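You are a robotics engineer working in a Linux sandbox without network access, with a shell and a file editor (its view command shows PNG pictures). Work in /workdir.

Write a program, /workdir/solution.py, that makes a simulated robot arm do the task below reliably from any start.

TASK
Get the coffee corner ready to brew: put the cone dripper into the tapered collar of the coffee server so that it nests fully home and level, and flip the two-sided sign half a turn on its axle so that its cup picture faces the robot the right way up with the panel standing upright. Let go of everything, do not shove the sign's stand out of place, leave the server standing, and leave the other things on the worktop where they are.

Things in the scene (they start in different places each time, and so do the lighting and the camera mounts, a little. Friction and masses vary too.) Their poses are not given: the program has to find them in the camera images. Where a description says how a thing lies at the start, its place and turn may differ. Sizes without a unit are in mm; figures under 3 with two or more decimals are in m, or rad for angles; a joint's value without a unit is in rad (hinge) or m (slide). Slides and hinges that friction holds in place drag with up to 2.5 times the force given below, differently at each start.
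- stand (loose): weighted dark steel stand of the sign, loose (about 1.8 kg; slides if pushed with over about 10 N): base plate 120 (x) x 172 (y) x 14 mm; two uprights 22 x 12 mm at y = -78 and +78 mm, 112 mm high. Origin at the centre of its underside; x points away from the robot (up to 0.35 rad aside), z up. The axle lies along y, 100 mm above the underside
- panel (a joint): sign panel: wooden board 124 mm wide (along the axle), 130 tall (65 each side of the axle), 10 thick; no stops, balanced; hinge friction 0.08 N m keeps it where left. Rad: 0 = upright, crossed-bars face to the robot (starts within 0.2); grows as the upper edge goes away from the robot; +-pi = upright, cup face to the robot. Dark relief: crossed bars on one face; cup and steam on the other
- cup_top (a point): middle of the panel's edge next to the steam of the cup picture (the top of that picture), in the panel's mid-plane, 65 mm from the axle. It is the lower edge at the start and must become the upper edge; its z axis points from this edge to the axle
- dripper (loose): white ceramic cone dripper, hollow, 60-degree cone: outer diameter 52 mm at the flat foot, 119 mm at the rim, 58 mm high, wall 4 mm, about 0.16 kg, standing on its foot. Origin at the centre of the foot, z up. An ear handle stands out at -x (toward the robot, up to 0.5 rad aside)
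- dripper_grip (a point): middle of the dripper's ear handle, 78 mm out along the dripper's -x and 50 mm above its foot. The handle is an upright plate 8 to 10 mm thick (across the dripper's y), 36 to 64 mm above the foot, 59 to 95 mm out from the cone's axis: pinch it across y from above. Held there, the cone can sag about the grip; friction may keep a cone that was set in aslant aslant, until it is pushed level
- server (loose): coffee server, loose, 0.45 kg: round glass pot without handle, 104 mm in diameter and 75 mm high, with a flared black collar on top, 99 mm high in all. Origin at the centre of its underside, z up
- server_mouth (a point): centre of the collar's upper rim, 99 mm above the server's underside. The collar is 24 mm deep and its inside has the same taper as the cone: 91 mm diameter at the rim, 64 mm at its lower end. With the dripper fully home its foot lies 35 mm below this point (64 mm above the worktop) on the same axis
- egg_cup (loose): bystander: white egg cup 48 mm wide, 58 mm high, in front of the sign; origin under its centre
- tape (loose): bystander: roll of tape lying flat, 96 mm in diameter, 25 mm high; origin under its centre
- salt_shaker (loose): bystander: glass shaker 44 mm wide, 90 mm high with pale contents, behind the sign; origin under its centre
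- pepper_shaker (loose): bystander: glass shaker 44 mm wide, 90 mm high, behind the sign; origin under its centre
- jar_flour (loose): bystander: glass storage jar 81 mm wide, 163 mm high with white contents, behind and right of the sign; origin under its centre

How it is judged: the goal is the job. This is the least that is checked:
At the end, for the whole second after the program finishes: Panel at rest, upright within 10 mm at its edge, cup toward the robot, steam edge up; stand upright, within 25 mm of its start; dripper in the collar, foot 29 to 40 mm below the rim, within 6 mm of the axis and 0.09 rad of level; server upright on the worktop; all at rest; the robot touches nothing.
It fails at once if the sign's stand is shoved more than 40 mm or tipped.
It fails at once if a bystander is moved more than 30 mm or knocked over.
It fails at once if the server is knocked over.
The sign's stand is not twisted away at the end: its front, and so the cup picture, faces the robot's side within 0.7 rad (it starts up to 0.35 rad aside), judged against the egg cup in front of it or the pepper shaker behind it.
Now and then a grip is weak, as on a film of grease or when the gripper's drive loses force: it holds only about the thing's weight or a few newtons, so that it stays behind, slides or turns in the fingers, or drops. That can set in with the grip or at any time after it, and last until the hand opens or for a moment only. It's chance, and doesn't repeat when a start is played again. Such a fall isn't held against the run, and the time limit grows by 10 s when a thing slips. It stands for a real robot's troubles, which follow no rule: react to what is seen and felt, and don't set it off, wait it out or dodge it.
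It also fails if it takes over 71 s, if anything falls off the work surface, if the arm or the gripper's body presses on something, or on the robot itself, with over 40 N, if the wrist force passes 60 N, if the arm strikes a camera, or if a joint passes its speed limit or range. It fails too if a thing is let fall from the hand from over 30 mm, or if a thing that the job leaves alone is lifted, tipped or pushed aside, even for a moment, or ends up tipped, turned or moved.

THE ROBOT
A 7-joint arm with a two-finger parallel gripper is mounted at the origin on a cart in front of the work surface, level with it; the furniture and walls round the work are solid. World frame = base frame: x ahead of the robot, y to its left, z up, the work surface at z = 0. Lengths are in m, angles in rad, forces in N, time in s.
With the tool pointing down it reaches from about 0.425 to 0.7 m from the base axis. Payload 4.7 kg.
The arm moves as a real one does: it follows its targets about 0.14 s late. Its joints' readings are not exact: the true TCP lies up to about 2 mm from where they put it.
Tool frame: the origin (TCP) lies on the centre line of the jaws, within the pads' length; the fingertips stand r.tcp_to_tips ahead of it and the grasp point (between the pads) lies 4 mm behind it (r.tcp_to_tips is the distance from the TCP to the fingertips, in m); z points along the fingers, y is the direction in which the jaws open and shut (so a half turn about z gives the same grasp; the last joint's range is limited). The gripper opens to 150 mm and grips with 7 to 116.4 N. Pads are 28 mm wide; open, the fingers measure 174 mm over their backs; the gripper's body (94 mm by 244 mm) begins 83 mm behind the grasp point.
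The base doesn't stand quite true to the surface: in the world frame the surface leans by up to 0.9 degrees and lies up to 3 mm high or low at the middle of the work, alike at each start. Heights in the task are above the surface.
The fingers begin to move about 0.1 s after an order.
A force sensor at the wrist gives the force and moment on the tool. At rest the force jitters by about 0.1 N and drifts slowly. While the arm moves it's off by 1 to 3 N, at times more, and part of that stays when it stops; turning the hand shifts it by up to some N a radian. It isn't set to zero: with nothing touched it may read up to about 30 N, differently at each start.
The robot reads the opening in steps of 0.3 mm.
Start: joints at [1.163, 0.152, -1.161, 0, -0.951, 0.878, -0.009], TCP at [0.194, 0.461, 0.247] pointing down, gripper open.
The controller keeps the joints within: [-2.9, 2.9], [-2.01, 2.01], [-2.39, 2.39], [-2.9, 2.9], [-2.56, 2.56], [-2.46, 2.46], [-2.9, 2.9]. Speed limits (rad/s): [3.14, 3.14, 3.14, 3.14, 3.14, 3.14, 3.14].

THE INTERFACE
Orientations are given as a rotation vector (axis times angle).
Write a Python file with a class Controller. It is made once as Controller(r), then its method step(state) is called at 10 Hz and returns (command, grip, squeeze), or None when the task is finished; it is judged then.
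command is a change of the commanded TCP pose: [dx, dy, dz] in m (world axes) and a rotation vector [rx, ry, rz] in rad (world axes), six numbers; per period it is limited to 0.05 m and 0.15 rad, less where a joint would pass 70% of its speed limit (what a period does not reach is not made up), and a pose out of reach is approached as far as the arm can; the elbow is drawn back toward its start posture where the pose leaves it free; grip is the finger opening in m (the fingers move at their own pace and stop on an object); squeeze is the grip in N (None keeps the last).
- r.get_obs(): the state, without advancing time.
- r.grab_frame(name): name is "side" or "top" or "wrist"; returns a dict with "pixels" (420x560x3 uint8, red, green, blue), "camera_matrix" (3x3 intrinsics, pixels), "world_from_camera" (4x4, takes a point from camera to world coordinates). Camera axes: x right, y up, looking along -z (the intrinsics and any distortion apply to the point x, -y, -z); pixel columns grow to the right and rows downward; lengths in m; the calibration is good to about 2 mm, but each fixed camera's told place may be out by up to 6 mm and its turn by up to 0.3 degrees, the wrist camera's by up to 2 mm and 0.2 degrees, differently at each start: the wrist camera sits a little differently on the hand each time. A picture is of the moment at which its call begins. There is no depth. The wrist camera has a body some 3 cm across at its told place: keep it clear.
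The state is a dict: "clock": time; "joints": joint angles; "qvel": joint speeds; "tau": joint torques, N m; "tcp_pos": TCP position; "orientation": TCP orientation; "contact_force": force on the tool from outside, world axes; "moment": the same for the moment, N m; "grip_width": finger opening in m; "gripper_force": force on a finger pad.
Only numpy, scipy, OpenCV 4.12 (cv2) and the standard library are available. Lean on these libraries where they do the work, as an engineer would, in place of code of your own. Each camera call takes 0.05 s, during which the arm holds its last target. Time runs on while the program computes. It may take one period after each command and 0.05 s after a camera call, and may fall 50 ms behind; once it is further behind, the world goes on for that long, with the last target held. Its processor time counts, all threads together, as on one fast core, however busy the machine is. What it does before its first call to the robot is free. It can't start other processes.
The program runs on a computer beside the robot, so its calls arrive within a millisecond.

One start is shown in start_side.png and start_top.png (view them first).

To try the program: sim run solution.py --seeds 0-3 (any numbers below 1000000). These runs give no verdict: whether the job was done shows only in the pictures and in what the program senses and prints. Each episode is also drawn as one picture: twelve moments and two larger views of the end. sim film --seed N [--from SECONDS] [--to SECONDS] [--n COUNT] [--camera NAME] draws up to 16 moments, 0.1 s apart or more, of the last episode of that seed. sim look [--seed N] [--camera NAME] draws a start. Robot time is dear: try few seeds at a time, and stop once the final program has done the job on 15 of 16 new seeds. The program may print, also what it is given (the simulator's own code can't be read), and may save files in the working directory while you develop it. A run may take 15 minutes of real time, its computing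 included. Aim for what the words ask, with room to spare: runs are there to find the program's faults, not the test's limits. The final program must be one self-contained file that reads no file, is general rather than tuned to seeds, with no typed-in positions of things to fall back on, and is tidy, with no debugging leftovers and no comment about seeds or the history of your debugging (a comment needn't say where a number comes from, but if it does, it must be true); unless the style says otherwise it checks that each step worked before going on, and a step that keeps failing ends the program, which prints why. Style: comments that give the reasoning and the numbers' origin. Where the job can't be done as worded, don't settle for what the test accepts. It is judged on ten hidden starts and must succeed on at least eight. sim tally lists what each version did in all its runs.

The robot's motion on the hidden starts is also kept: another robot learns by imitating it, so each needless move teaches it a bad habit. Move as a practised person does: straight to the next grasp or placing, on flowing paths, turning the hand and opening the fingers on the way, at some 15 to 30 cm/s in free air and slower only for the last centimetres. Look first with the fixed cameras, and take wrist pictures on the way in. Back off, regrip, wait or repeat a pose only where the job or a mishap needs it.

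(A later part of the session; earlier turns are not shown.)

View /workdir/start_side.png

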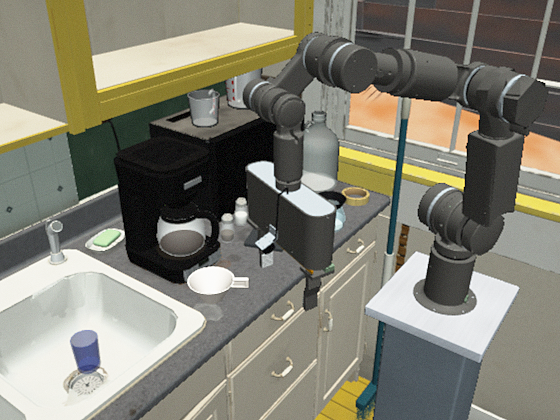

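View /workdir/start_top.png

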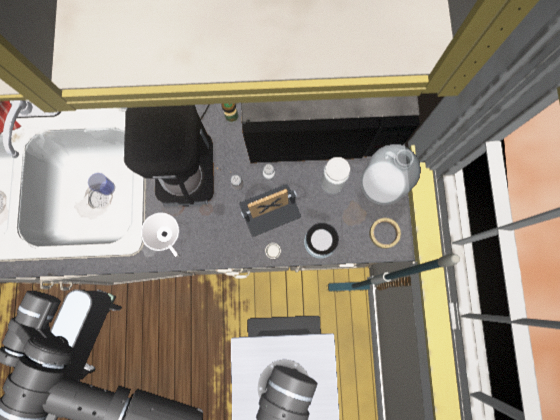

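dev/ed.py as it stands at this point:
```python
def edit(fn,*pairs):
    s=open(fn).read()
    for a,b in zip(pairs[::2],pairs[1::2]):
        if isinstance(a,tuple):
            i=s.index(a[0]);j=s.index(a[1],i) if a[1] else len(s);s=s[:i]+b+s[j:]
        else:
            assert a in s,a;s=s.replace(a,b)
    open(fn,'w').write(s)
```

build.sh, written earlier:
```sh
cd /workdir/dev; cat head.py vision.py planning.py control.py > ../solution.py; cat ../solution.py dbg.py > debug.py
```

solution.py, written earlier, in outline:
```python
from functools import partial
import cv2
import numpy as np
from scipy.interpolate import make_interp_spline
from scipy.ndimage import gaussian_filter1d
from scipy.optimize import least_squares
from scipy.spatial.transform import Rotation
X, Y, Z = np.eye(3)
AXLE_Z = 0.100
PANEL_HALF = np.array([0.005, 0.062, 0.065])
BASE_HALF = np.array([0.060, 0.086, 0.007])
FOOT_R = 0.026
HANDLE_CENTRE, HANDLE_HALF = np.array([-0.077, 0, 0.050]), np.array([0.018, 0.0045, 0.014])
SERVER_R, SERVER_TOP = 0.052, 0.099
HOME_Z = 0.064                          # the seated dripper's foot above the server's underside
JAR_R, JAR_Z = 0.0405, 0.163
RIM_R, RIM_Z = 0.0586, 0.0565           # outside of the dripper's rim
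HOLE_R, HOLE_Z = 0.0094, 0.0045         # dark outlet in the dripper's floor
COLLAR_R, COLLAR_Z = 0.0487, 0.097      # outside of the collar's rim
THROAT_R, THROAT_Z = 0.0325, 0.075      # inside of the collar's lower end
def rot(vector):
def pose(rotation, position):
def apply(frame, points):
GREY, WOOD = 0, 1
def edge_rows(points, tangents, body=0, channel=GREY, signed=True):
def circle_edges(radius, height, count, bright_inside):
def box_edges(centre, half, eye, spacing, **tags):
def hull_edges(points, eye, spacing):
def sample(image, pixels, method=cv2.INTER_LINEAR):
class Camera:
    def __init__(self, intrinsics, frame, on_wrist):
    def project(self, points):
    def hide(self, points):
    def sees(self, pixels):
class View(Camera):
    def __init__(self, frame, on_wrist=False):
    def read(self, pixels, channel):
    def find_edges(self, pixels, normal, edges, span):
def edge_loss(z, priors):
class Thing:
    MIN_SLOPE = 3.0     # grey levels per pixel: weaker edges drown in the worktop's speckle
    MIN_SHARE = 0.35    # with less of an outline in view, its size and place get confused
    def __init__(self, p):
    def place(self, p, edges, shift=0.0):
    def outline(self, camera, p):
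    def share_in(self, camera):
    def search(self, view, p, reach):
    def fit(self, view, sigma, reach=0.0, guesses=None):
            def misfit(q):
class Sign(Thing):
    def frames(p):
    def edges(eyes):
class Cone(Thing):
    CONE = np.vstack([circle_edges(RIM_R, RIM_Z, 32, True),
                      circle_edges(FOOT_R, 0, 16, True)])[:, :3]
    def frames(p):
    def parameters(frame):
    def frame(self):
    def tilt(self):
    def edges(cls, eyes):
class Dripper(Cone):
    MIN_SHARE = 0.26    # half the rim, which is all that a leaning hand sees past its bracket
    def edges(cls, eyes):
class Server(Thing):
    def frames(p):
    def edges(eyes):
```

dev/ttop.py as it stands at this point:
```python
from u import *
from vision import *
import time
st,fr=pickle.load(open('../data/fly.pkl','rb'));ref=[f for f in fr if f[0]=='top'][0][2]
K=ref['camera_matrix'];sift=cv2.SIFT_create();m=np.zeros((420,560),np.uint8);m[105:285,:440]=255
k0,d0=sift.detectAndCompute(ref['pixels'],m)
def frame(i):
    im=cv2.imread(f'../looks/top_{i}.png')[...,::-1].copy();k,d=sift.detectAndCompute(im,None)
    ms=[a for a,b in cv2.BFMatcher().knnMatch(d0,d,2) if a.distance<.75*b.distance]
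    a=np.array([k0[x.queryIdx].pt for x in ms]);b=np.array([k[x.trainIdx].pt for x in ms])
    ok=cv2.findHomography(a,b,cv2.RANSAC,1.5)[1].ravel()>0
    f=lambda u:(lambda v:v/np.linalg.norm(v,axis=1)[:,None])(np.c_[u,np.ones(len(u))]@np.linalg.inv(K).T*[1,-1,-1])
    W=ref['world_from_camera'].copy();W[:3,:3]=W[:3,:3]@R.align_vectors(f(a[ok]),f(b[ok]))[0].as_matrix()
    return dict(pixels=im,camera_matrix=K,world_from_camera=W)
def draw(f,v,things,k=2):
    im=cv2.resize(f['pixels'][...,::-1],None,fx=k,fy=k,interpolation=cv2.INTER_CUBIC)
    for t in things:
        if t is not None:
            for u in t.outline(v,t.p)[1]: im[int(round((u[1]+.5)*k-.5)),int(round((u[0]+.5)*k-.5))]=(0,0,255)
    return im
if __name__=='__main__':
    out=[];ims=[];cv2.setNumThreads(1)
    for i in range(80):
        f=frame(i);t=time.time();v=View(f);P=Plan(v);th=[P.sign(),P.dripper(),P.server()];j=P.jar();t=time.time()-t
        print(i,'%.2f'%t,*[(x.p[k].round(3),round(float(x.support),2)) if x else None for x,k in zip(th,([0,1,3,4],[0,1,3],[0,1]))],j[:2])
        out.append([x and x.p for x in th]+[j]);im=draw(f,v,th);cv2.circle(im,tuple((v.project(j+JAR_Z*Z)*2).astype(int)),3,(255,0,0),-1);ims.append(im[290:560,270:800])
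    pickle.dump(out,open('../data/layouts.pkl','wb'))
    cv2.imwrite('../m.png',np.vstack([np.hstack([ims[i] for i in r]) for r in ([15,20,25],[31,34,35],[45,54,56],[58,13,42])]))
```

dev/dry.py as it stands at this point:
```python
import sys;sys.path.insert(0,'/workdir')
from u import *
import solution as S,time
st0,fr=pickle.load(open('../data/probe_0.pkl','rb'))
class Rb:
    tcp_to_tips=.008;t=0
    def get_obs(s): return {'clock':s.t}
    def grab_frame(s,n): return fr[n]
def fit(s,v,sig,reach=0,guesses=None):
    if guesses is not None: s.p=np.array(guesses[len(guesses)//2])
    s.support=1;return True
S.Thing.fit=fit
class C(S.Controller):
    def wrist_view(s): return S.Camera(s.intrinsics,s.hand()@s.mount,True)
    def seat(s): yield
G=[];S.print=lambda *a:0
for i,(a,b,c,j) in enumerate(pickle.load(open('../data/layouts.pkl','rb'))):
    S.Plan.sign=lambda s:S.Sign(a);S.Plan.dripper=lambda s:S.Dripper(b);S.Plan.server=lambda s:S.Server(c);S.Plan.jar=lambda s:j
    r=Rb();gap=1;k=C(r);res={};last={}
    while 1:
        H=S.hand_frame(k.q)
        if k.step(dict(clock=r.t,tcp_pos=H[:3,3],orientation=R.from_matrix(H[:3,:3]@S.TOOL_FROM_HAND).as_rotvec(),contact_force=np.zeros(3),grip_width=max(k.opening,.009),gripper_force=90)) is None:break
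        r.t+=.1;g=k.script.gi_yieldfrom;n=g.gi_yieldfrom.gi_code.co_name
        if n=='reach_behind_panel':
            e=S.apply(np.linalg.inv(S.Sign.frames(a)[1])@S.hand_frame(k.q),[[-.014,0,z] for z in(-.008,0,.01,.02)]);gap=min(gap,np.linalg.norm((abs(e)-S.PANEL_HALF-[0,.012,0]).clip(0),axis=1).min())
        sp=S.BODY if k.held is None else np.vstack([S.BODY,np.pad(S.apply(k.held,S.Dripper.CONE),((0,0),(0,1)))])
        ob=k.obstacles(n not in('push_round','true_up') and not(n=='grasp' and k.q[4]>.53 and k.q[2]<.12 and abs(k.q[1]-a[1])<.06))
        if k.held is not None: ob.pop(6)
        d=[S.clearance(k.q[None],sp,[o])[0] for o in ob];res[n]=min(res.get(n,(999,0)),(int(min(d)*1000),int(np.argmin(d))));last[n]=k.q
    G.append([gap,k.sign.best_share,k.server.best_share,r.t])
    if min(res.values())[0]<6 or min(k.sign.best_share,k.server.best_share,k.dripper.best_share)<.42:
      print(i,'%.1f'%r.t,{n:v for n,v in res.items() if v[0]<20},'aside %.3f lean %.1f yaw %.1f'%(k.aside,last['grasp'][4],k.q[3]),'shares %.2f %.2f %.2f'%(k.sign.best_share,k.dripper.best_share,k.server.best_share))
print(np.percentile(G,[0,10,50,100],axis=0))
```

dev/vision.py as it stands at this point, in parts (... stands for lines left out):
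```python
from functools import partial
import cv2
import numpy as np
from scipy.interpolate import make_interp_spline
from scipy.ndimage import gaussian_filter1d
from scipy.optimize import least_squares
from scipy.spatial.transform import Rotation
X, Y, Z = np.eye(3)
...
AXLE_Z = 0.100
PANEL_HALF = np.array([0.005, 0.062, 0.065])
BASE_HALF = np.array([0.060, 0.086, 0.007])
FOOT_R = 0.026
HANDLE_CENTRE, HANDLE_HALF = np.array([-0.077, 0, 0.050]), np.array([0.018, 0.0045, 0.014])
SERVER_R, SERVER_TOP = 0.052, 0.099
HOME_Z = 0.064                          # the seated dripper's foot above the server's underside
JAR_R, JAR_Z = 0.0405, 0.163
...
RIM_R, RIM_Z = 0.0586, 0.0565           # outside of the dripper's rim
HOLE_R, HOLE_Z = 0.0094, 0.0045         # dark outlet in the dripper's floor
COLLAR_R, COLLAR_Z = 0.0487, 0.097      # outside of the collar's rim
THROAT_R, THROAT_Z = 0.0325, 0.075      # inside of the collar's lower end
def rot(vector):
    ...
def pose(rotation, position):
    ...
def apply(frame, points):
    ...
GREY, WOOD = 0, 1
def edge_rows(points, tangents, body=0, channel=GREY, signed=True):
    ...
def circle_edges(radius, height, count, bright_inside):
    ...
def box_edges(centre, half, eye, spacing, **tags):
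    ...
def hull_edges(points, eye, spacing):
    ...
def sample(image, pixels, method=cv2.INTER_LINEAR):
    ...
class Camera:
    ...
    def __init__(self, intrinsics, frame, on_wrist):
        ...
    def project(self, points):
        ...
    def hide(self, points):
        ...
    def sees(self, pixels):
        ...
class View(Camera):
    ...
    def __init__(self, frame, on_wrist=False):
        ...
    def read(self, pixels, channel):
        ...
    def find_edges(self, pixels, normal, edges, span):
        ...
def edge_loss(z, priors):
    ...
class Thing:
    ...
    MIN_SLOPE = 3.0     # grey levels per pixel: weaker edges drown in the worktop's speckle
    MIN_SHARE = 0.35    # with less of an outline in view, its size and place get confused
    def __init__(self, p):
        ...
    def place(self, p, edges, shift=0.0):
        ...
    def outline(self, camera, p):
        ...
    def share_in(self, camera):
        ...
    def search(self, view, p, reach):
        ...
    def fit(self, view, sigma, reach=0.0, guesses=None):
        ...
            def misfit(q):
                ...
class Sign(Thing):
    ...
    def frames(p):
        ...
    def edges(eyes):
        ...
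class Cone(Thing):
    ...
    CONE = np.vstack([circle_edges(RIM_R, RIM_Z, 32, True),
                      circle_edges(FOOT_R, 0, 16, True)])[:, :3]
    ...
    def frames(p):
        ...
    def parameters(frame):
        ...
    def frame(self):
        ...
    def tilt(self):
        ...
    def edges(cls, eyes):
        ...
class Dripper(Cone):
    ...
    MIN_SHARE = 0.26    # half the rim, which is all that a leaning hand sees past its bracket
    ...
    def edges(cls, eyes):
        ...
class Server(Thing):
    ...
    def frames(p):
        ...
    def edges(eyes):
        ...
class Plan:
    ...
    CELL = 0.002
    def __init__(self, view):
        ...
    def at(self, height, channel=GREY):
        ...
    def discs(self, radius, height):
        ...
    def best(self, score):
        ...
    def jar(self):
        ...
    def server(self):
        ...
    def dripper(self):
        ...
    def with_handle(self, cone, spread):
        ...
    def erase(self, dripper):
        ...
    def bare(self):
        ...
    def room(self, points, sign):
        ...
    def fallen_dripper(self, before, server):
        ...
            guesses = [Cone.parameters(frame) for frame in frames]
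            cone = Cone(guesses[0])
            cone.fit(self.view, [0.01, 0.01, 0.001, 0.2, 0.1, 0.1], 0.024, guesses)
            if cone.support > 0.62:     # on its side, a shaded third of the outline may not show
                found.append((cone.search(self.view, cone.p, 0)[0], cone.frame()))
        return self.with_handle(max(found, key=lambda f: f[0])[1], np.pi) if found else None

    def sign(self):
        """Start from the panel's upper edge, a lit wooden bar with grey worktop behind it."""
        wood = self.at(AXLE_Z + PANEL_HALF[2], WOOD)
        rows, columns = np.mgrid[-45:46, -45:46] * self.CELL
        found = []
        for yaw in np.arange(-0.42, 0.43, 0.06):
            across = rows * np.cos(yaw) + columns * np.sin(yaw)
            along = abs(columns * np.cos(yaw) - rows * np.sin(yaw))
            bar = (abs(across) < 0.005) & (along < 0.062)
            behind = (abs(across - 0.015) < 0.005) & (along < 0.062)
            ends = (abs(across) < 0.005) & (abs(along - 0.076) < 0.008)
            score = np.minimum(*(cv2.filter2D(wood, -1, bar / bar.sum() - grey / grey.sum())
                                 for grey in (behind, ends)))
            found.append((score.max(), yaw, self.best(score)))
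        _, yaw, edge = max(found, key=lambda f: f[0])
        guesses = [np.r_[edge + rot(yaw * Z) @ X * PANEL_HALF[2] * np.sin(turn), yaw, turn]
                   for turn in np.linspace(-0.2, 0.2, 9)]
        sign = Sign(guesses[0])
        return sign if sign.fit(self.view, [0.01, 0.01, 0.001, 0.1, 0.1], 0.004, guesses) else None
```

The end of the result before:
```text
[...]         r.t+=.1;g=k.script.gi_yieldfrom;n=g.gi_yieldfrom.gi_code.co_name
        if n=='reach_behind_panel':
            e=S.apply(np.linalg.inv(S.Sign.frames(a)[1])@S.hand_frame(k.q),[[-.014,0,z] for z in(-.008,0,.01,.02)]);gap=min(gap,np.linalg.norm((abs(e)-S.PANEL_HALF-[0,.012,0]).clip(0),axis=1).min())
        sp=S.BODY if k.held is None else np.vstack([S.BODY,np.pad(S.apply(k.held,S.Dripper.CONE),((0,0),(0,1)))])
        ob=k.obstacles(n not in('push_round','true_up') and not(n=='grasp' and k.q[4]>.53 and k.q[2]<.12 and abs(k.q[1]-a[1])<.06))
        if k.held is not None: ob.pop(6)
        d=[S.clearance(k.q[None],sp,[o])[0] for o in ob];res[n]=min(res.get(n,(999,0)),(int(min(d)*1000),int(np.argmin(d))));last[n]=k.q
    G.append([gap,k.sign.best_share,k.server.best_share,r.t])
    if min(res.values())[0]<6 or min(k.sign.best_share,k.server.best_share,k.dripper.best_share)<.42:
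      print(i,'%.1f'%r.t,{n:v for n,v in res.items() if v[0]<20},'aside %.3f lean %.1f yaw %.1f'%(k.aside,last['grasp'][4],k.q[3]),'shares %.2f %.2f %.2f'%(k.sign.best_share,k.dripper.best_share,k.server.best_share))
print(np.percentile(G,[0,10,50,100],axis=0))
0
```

```bash
cd /workdir; ls looks | head -3; ls looks | wc -l; time sim look --seed 205 --camera top; sim look --help 2>&1 | head
```

```text
top_0.png
top_1.png
top_10.png
80
picture: /workdir/pics/look_94.png
usage: sim look [-h] [--seed SEED] [--camera CAMERA]

options:
  -h, --help       show this help message and exit
  --seed SEED
  --camera CAMERA

real	0m1.420s
user	0m0.037s
sys	0m0.014s
```

```bash
cd /workdir; python3 -c "
import cv2;print(cv2.imread('pics/look_94.png').shape,cv2.imread('looks/top_0.png').shape)"; cp pics/look_94.png looks/top_205.png
for i in $(seq 1000 1219); do f=$(sim look --seed $i --camera top | grep -o '/workdir.*png'); mv $f looks/top_$i.png; done; ls looks | wc -l
cd dev; cat > lay.py <<'E'
import sys;sys.path.insert(0,'/workdir')
from ttop import frame,pickle,np,cv2
import solution as S,glob
cv2.setNumThreads(1)
out={}
for i in sorted(int(f.split('_')[-1][:-4]) for f in glob.glob('../looks/top_*')):
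    P=S.Plan(S.View(frame(i)));th=[P.sign(),P.dripper(),P.server()]
    if None in th or min(t.support for t in th)<.68: print(i,[t and round(float(t.support),2) for t in th])
    out[i]=[x and x.p for x in th]+[P.jar()]
pickle.dump(out,open('../data/layouts2.pkl','wb'))
E
python3 lay.py
```

```text
(420, 560, 3) (420, 560, 3)
301
1081 [0.56, 0.95, 1.0]
1159 [0.68, 0.91, 1.0]
1180 [0.58, 0.88, 1.0]
```

```bash
cd /workdir/dev; cat > tight.py <<'E'
import sys;sys.path.insert(0,'/workdir')
import pickle,numpy as np,solution as S,cv2
np.set_printoptions(precision=3,suppress=True,linewidth=170)
L=pickle.load(open('../data/layouts2.pkl','rb'))
bad=[]
for i,(a,b,c,j) in L.items():
    k=S.Controller.__new__(S.Controller);k.sign=S.Sign(np.r_[a[:4],np.pi]);k.dripper=S.Dripper(b);k.server=S.Server(c);k.jar=j
    ob=k.obstacles();leans=np.arange(-.6,.71,.1)
    def best(spin=0,leans=leans,dz=0,ob=ob):
        d=S.Dripper(b+[0,0,dz,spin,0,0]);r=S.clearance(np.array([k.grasp_pose(d,l) for l in leans]),S.BODY,ob);return int(r.max()*1000),round(float(leans[r.argmax()]),1)
    r=best()
    if r[0]<10:
        bad.append(i);q=k.grasp_pose(k.dripper,r[1])
        print(i,r,[int(1000*S.clearance(q[None],S.BODY,[o])[0]) for o in ob],'high',best(dz=.008),'more lean',best(leans=np.arange(-1,1.21,.1)),'spin',[(s,)+best(s) for s in(-.6,-.4,-.2,.2,.4,.6)])
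print(L[205])
ims=[cv2.resize(cv2.imread(f'../looks/top_{i}.png')[130:300,130:440],None,fx=1.5,fy=1.5,interpolation=2) for i in bad+[1081,1180]]
for im,i in zip(ims,bad+[1081,1180]): cv2.putText(im,str(i),(5,20),0,.7,(0,255,255))
while len(ims)%4: ims.append(ims[0]*0)
cv2.imwrite('../m.png',np.vstack([np.hstack(ims[i:i+4]) for i in range(0,len(ims),4)]))
E
python3 tight.py
```

View /workdir/m.png

```text
77 (0, -0.5) [151, 186, 0, 67, 293, 0, 206, 16, 5] high (0, -0.5) more lean (0, -0.5) spin [(-0.6, 6, 0.7), (-0.4, 9, 0.7), (-0.2, -15, 0.7), (0.2, 7, -0.4), (0.4, 13, -0.4), (0.6, 14, -0.3)]
205 (-22, -0.6) [151, 186, -22, 71, 276, -15, 268, 83, 77] high (-16, -0.4) more lean (-13, 1.2) spin [(-0.6, 20, -0.0), (-0.4, 9, 0.3), (-0.2, -5, 0.4), (0.2, -1, -0.5), (0.4, 10, -0.4), (0.6, 16, -0.4)]
1004 (-13, -0.4) [163, 199, 16, 66, 246, -13, 96, 51, 45] high (-13, -0.4) more lean (-2, 1.2) spin [(-0.6, 6, -0.3), (-0.4, 7, -0.2), (-0.2, -1, 0.1), (0.2, -17, -0.5), (0.4, 0, -0.5), (0.6, 0, -0.5)]
1136 (3, -0.0) [314, 344, 94, 3, 176, 9, 323, 129, 108] high (3, -0.0) more lean (3, -0.0) spin [(-0.6, 70, 0.6), (-0.4, 39, 0.5), (-0.2, 18, -0.1), (0.2, -6, 0.1), (0.4, -20, 0.2), (0.6, -26, -0.6)]
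1147 (-18, 0.1) [137, 160, 117, 158, 256, -18, 220, -11, 17] high (-18, 0.1) more lean (-18, 0.1) spin [(-0.6, -1, -0.5), (-0.4, 0, -0.3), (-0.2, -3, -0.0), (0.2, -22, 0.7), (0.4, -13, 0.7), (0.6, -3, -0.5)]
[array([ 0.478,  0.055,  0.   , -0.227,  0.014]), array([ 0.611, -0.077,  0.   , -0.121, -0.   , -0.   ]), array([ 0.488,  0.361, -0.   ]), array([ 0.514, -0.194,  0.   ])]
```

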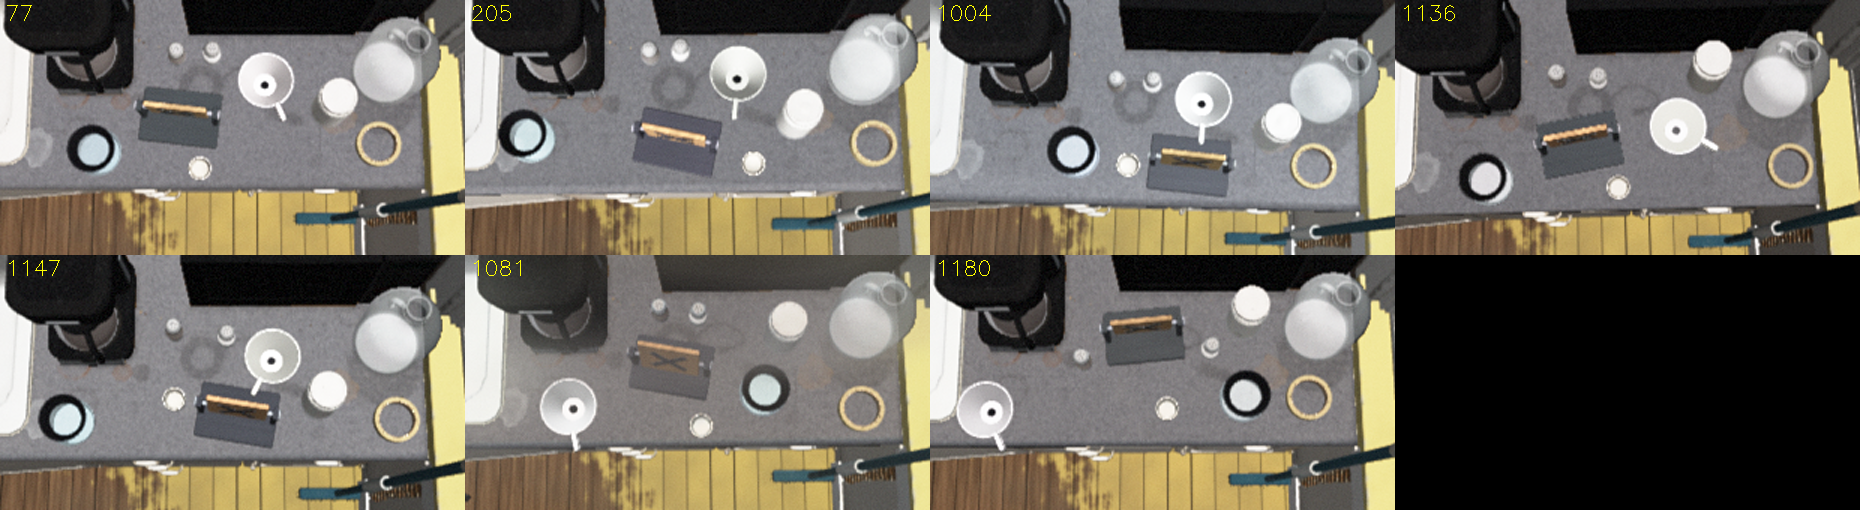

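```bash
cd /workdir/dev; sed -i "s/for i,(a,b,c,j) in enumerate(pickle.load(open('..\/data\/layouts.pkl','rb'))):/for i,(a,b,c,j) in pickle.load(open('..\/data\/layouts2.pkl','rb')).items():/; s/last\['grasp'\]\[4\]/last.get('grasp',k.q)[4]/" dry.py; time python3 dry.py
cat > t2.py <<'E'
import sys;sys.path.insert(0,'/workdir')
from ttop import frame,pickle,np,cv2,draw
import solution as S
ims=[]
for i in (1081,1159,1180):
    f=frame(i);v=S.View(f);s=S.Plan(v).sign();print(s.p,s.support)
    e,px,n,_=s.outline(v,s.p);o,sl,w=v.find_edges(px,n,e,2)
    for b in (0,1): m=e[:,6]==b;print(b,m.sum(),(sl[m]>3).mean(),(abs(o[m])<1.2).mean())
    u=(v.project(s.p[:3]+[0,0,.07])*6).astype(int);ims.append(draw(f,v,[s],6)[u[1]-220:u[1]+220,u[0]-260:u[0]+260])
cv2.imwrite('../m.png',np.hstack(ims))
E
python3 t2.py
```

View /workdir/m.png

```text
44 12.3 {'push_round': (4, 6), 'grasp': (6, 6)} aside 0.000 lean -0.0 yaw 0.1 shares 0.84 0.51 1.00
49 13.4 {'carry': (3, 1)} aside 0.000 lean -0.0 yaw 0.1 shares 0.85 0.51 1.00
52 13.4 {'carry': (3, 1)} aside 0.000 lean -0.0 yaw 0.1 shares 0.87 0.53 1.00
58 14.1 {'push_round': (4, 6), 'grasp': (6, 6)} aside 0.030 lean -0.0 yaw 0.1 shares 0.87 0.50 1.00
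68 13.3 {'push_round': (4, 6), 'grasp': (6, 6)} aside 0.000 lean -0.0 yaw 0.1 shares 0.82 0.51 0.87
77 13.1 {'push_round': (13, 6), 'grasp': (0, 5), 'carry': (0, 5)} aside -0.030 lean -0.5 yaw 0.3 shares 0.94 0.60 0.50
1016 13.7 {'carry': (4, 4), 'seat': (6, 4), 'let_go': (6, 4), 'move': (6, 4)} aside 0.000 lean -0.0 yaw 0.3 shares 0.86 0.53 0.95
1020 13.2 {'push_round': (4, 6), 'grasp': (6, 6), 'carry': (-1, 1)} aside 0.000 lean -0.0 yaw 0.1 shares 0.92 0.51 1.00
1025 13.4 {'carry': (-1, 1)} aside 0.000 lean -0.0 yaw 0.1 shares 0.92 0.53 0.94
1048 13.4 {'carry': (0, 1)} aside 0.000 lean -0.0 yaw -0.0 shares 0.82 0.52 1.00
1064 13.7 {'carry': (5, 1)} aside 0.010 lean -0.0 yaw 0.2 shares 0.94 0.50 1.00
1068 13.3 {'push_round': (4, 6), 'grasp': (6, 6), 'carry': (-1, 1)} aside 0.000 lean -0.0 yaw 0.2 shares 0.93 0.50 1.00
1086 13.7 {'push_round': (4, 6), 'grasp': (6, 6)} aside 0.000 lean -0.0 yaw 0.2 shares 0.88 0.53 0.84
1101 12.4 {'push_round': (11, 6), 'grasp': (13, 6), 'carry': (-9, 1)} aside 0.030 lean -0.0 yaw 0.0 shares 0.89 0.53 1.00
1120 13.1 {} aside 0.000 lean 0.7 yaw -0.3 shares 0.85 0.00 0.50
1127 13.7 {'push_round': (4, 6), 'grasp': (6, 6)} aside 0.000 lean -0.0 yaw 0.3 shares 0.88 0.51 1.00
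1132 12.8 {'carry': (3, 1)} aside 0.000 lean -0.0 yaw 0.3 shares 0.80 0.53 1.00
1136 13.6 {'grasp': (1, 5), 'carry': (1, 5)} aside 0.000 lean -0.1 yaw 0.1 shares 0.87 0.55 0.50
1137 13.8 {'push_round': (4, 6), 'grasp': (6, 6)} aside -0.010 lean -0.0 yaw 0.2 shares 0.92 0.50 0.85
1138 12.8 {'carry': (2, 1)} aside 0.000 lean -0.0 yaw 0.0 shares 0.82 0.51 0.92
1139 12.8 {'push_round': (4, 6), 'grasp': (6, 6)} aside 0.000 lean -0.0 yaw -0.1 shares 0.87 0.54 0.75
1144 13.8 {'push_round': (4, 6), 'grasp': (6, 6)} aside 0.000 lean -0.0 yaw 0.1 shares 0.84 0.51 0.68
1152 13.2 {'grasp': (19, 7), 'carry': (4, 1), 'seat': (4, 1)} aside 0.000 lean -0.0 yaw -0.1 shares 0.85 0.48 0.90
1181 12.9 {'grasp': (14, 7), 'carry': (10, 1), 'seat': (10, 1)} aside 0.000 lean 0.7 yaw -0.3 shares 0.81 0.00 0.50
1196 12.8 {'carry': (-6, 1)} aside 0.000 lean -0.0 yaw 0.2 shares 0.86 0.51 1.00
1197 13.9 {'push_round': (-31, 5), 'grasp': (-28, 5), 'carry': (0, 1)} aside 0.000 lean -0.0 yaw 0.0 shares 0.85 0.48 1.00
1201 13.2 {'carry': (2, 1)} aside 0.000 lean -0.0 yaw 0.1 shares 0.85 0.51 0.87
[[ 0.0098  0.6056  0.5     5.5   ]
 [ 0.0106  0.8099  0.7407 12.7   ]
 [ 0.0123  0.8592  0.9444 13.3   ]
 [ 0.0145  1.      1.     15.    ]]
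[ 0.3346 -0.1762  0.     -0.1027 -0.1996] 0.5633802816901409
0 36 0.5 0.1111111111111111
1 106 0.8301886792452831 0.5
[ 0.4601  0.1183  0.      0.095  -0.0019] 0.676056338028169
0 36 1.0 0.7777777777777778
1 106 1.0 0.6792452830188679
[0.6163 0.0428 0.     0.0732 0.1202] 0.5774647887323944
0 36 1.0 0.6111111111111112
1 106 1.0 0.7075471698113207

real	2m5.883s
user	2m2.772s
sys	0m3.511s
```

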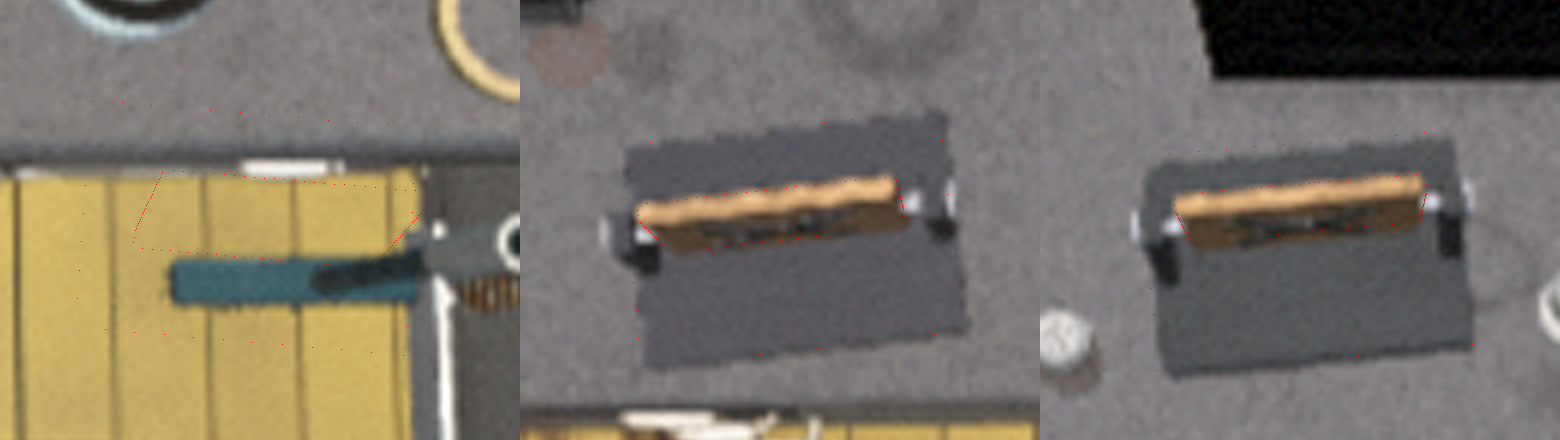

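```bash
cd /workdir/dev; python3 - <<'E'
from ed import edit
edit('vision.py',
('    def sign(self):',None),
'''    def sign(self):
        """Start from the panel's upper edge, a lit wooden bar with grey worktop behind it.

        The grey base plate in front of it tells it from a board of the floor.
        """
        wood, low_wood = self.at(AXLE_Z + PANEL_HALF[2], WOOD), self.at(2 * BASE_HALF[2], WOOD)
        rows, columns = np.mgrid[-45:46, -45:46] * self.CELL

        def mean(image, patch):
            return cv2.filter2D(image, -1, patch / patch.sum())

        found = []
        for yaw in np.arange(-0.42, 0.43, 0.06):
            across = rows * np.cos(yaw) + columns * np.sin(yaw)
            along = abs(columns * np.cos(yaw) - rows * np.sin(yaw))
            bar = mean(wood, (abs(across) < 0.005) & (along < 0.062))
            behind = mean(wood, (abs(across - 0.015) < 0.005) & (along < 0.062))
            ends = mean(wood, (abs(across) < 0.005) & (abs(along - 0.076) < 0.008))
            plate = mean(low_wood, (abs(across + 0.04) < 0.02) & (along < 0.08))
            score = bar - np.maximum.reduce([behind, ends, plate])
            found.append((score.max(), yaw, self.best(score)))
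        _, yaw, edge = max(found, key=lambda f: f[0])
        # The edge does not tell how the panel leans: fit it leaning back, upright and forward.
        signs = [Sign(np.r_[edge + rot(yaw * Z) @ X * PANEL_HALF[2] * np.sin(turn), yaw, turn])
                 for turn in (-0.13, 0, 0.13)]
        return max((s for s in signs if s.fit(self.view, [0.01, 0.01, 0.001, 0.1, 0.1], 0.004)),
                   key=lambda s: s.support, default=None)

''')
E
sh build.sh; cp ../data/layouts2.pkl /tmp/old.pkl; time python3 lay.py; python3 - <<'E'
import pickle,numpy as np,cv2
a=pickle.load(open('/tmp/old.pkl','rb'));b=pickle.load(open('../data/layouts2.pkl','rb'))
for i in a:
    d=b[i][0]-a[i][0]
    if abs(d[:2]).max()>.003 or abs(d[3:]).max()>.05: print(i,a[i][0].round(3),b[i][0].round(3))
print(np.percentile([v[0] for v in b.values()],[0,100],axis=0).round(3));print(np.percentile([v[3] for v in b.values()],[0,1,99,100],axis=0).round(3));print(b[1197])
ids=[1197,1101,1196,1120,1181,1016,1020,1152]
ims=[cv2.resize(cv2.imread(f'../looks/top_{i}.png')[130:300,130:440],None,fx=1.5,fy=1.5,interpolation=2) for i in ids]
for im,i in zip(ims,ids): cv2.putText(im,str(i),(5,20),0,.7,(0,255,255))
cv2.imwrite('../m.png',np.vstack([np.hstack(ims[i:i+4]) for i in range(0,len(ims),4)]))
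E
```

View /workdir/m.png

```text
11 [ 0.512  0.089  0.    -0.355  0.165] [ 0.511  0.091  0.    -0.335  0.11 ]
13 [ 0.477 -0.029  0.    -0.179  0.181] [ 0.475 -0.029  0.    -0.176  0.09 ]
19 [ 0.574 -0.042  0.    -0.301  0.192] [ 0.566 -0.04  -0.    -0.313  0.056]
24 [ 0.447 -0.034  0.    -0.007  0.093] [ 0.439 -0.034  0.     0.003 -0.069]
25 [ 0.499  0.012 -0.    -0.089  0.203] [ 0.497  0.012  0.    -0.081  0.119]
34 [ 0.543  0.024 -0.     0.111  0.012] [0.552 0.026 0.    0.108 0.155]
55 [ 0.543  0.076  0.    -0.195  0.154] [ 0.531  0.076  0.    -0.194 -0.056]
63 [ 0.442  0.044 -0.    -0.002  0.141] [0.441 0.044 0.    0.006 0.077]
69 [0.509 0.13  0.    0.159 0.15 ] [ 0.502  0.127 -0.     0.158  0.017]
79 [ 0.536 -0.033  0.    -0.35   0.21 ] [ 0.535 -0.031  0.    -0.331  0.158]
1011 [ 0.509 -0.008  0.    -0.31   0.192] [ 0.509 -0.008 -0.    -0.289  0.135]
1014 [ 0.478  0.079  0.     0.351 -0.002] [ 0.476  0.078  0.     0.351 -0.053]
1015 [ 0.499  0.035 -0.    -0.293  0.191] [ 0.497  0.035  0.    -0.283  0.088]
1016 [ 0.458 -0.003  0.     0.047  0.094] [ 0.459 -0.002  0.     0.055  0.15 ]
1017 [0.496 0.106 0.    0.057 0.191] [0.495 0.106 0.    0.066 0.133]
1036 [ 0.604  0.051  0.    -0.324  0.185] [ 0.596  0.049  0.    -0.327  0.059]
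1040 [ 0.474 -0.024  0.     0.127  0.163] [ 0.472 -0.024  0.     0.111  0.082]
1061 [ 0.491  0.054  0.    -0.187  0.17 ] [ 0.49   0.055  0.    -0.178  0.095]
1065 [ 0.476  0.079 -0.     0.12   0.026] [0.481 0.08  0.    0.144 0.117]
1068 [ 0.578 -0.029  0.     0.005  0.188] [ 0.57  -0.029 -0.     0.01   0.05 ]
1079 [ 0.488  0.085  0.    -0.132  0.105] [ 0.478  0.083 -0.    -0.136 -0.058]
1081 [ 0.335 -0.176  0.    -0.103 -0.2  ] [ 0.542  0.073 -0.    -0.189 -0.16 ]
1093 [ 0.594 -0.014  0.     0.056  0.193] [ 0.585 -0.014  0.     0.066  0.047]
1109 [0.538 0.017 0.    0.183 0.215] [0.537 0.017 0.    0.169 0.149]
1111 [0.565 0.027 0.    0.117 0.184] [ 0.552  0.025  0.     0.118 -0.057]
1120 [ 0.523 -0.007 -0.     0.131  0.204] [ 0.522 -0.006 -0.     0.123  0.144]
1123 [ 0.599  0.045  0.    -0.021  0.137] [ 0.594  0.045 -0.    -0.026  0.055]
1126 [ 0.541  0.063 -0.     0.131  0.022] [0.55  0.065 0.    0.144 0.162]
1143 [ 0.509  0.082  0.    -0.196  0.107] [ 0.504  0.081 -0.    -0.209  0.023]
1148 [ 0.491 -0.017  0.     0.243  0.169] [ 0.49  -0.017  0.     0.221  0.116]
1150 [0.445 0.066 0.    0.006 0.151] [0.444 0.066 0.    0.026 0.067]
1153 [ 0.549 -0.054  0.     0.021  0.079] [ 0.554 -0.054  0.     0.01   0.161]
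1158 [ 0.556  0.062  0.    -0.287  0.142] [ 0.55   0.061  0.    -0.302  0.039]
1159 [ 0.46   0.118  0.     0.095 -0.002] [ 0.457  0.117  0.     0.102 -0.068]
1177 [ 0.511  0.042  0.    -0.35   0.111] [ 0.502  0.042  0.    -0.363 -0.054]
1180 [0.616 0.043 0.    0.073 0.12 ] [ 0.613  0.042 -0.     0.078  0.058]
1188 [ 0.471  0.102 -0.     0.221  0.029] [0.475 0.103 0.    0.239 0.117]
1206 [0.545 0.063 0.    0.349 0.223] [0.544 0.062 0.    0.339 0.154]
1215 [ 0.499 -0.039  0.    -0.358  0.193] [ 0.499 -0.038  0.    -0.344  0.131]
[[ 0.439 -0.065 -0.    -0.363 -0.199]
 [ 0.629  0.162  0.     0.352  0.203]]
[[ 0.494 -0.262  0.   ]
 [ 0.504 -0.216  0.   ]
 [ 0.654 -0.05   0.   ]
 [ 0.656 -0.03   0.   ]]
[array([ 6.24018683e-01, -2.19531757e-02,  4.44310088e-06,  7.40673664e-02,
       -1.63378292e-01]), array([ 4.94407326e-01,  2.93237424e-01,  3.12861300e-06,  3.33524979e-02,
       -1.77193422e-05,  1.04223999e-04]), array([ 5.59824590e-01, -1.99754107e-01, -6.22157558e-06]), array([ 0.494, -0.056,  0.   ])]

real	5m21.219s
user	5m10.477s
sys	0m10.516s
```

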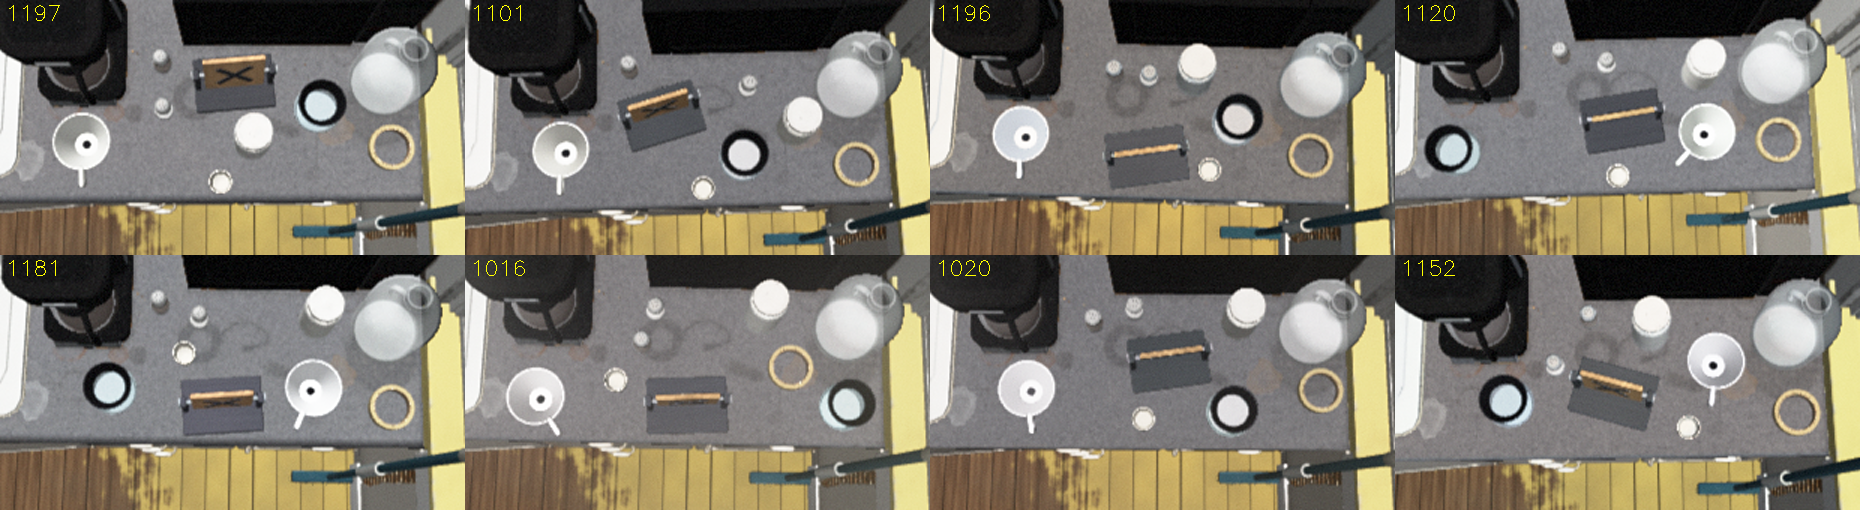

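```bash
cd /workdir/dev; cat > t3.py <<'E'
import sys;sys.path.insert(0,'/workdir')
from ttop import frame,pickle,np,cv2
import solution as S,time
a=pickle.load(open('/tmp/old.pkl','rb'));b=pickle.load(open('../data/layouts2.pkl','rb'))
for L in (a,b): print(np.histogram([v[0][4] for v in L.values()],np.arange(-.25,.26,.05))[0])
rows=[[],[]]
for i in (55,1111,1079,34,1126):
    f=frame(i);v=S.View(f);t=time.time();S.Plan(v).sign();print(time.time()-t)
    for L,r in zip((a,b),rows):
        s=S.Sign(L[i][0]);print(i,s.p.round(3),s.search(v,s.p,0)[0],end=' ');z=S.Sign(s.p);z.fit(v,[.01,.01,.001,.1,.1]);print(z.support)
        im=cv2.resize(f['pixels'][...,::-1],None,fx=5,fy=5,interpolation=2)
        for u in s.outline(v,s.p)[1]: cv2.circle(im,tuple(((u+.5)*5).astype(int)),1,(0,255,0),-1)
        u=(v.project(a[i][0][:3]+[0,0,.07])*5).astype(int);r.append(im[u[1]-150:u[1]+150,u[0]-190:u[0]+190])
cv2.imwrite('../m.png',np.vstack([np.hstack(r) for r in rows]))
E
python3 t3.py
```

View /workdir/m.png

```text
[ 5 36 43 43 48 17 15 36 51  7]
[ 0 38 51 66 25 22 18 47 33  1]
0.7243599891662598
55 [ 0.543  0.076  0.    -0.195  0.154] 0.84121037 0.8943661971830986
55 [ 0.531  0.076  0.    -0.194 -0.056] 0.82729083 0.971830985915493
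0.7437031269073486
1111 [0.565 0.027 0.    0.117 0.184] 0.8651708 0.9295774647887324
1111 [ 0.552  0.025  0.     0.118 -0.057] 0.84831125 0.971830985915493
0.7447874546051025
1079 [ 0.488  0.085  0.    -0.132  0.105] 0.85311544 0.7605633802816901
1079 [ 0.478  0.083 -0.    -0.136 -0.058] 0.8562167 0.9577464788732394
0.7050089836120605
34 [ 0.543  0.024 -0.     0.111  0.012] 0.8689154 0.8380281690140845
34 [0.552 0.026 0.    0.108 0.155] 0.85987633 0.8732394366197183
0.7601230144500732
1126 [ 0.541  0.063 -0.     0.131  0.022] 0.8918065 0.6690140845070423
1126 [0.55  0.065 0.    0.144 0.162] 0.88724965 0.8873239436619719
```

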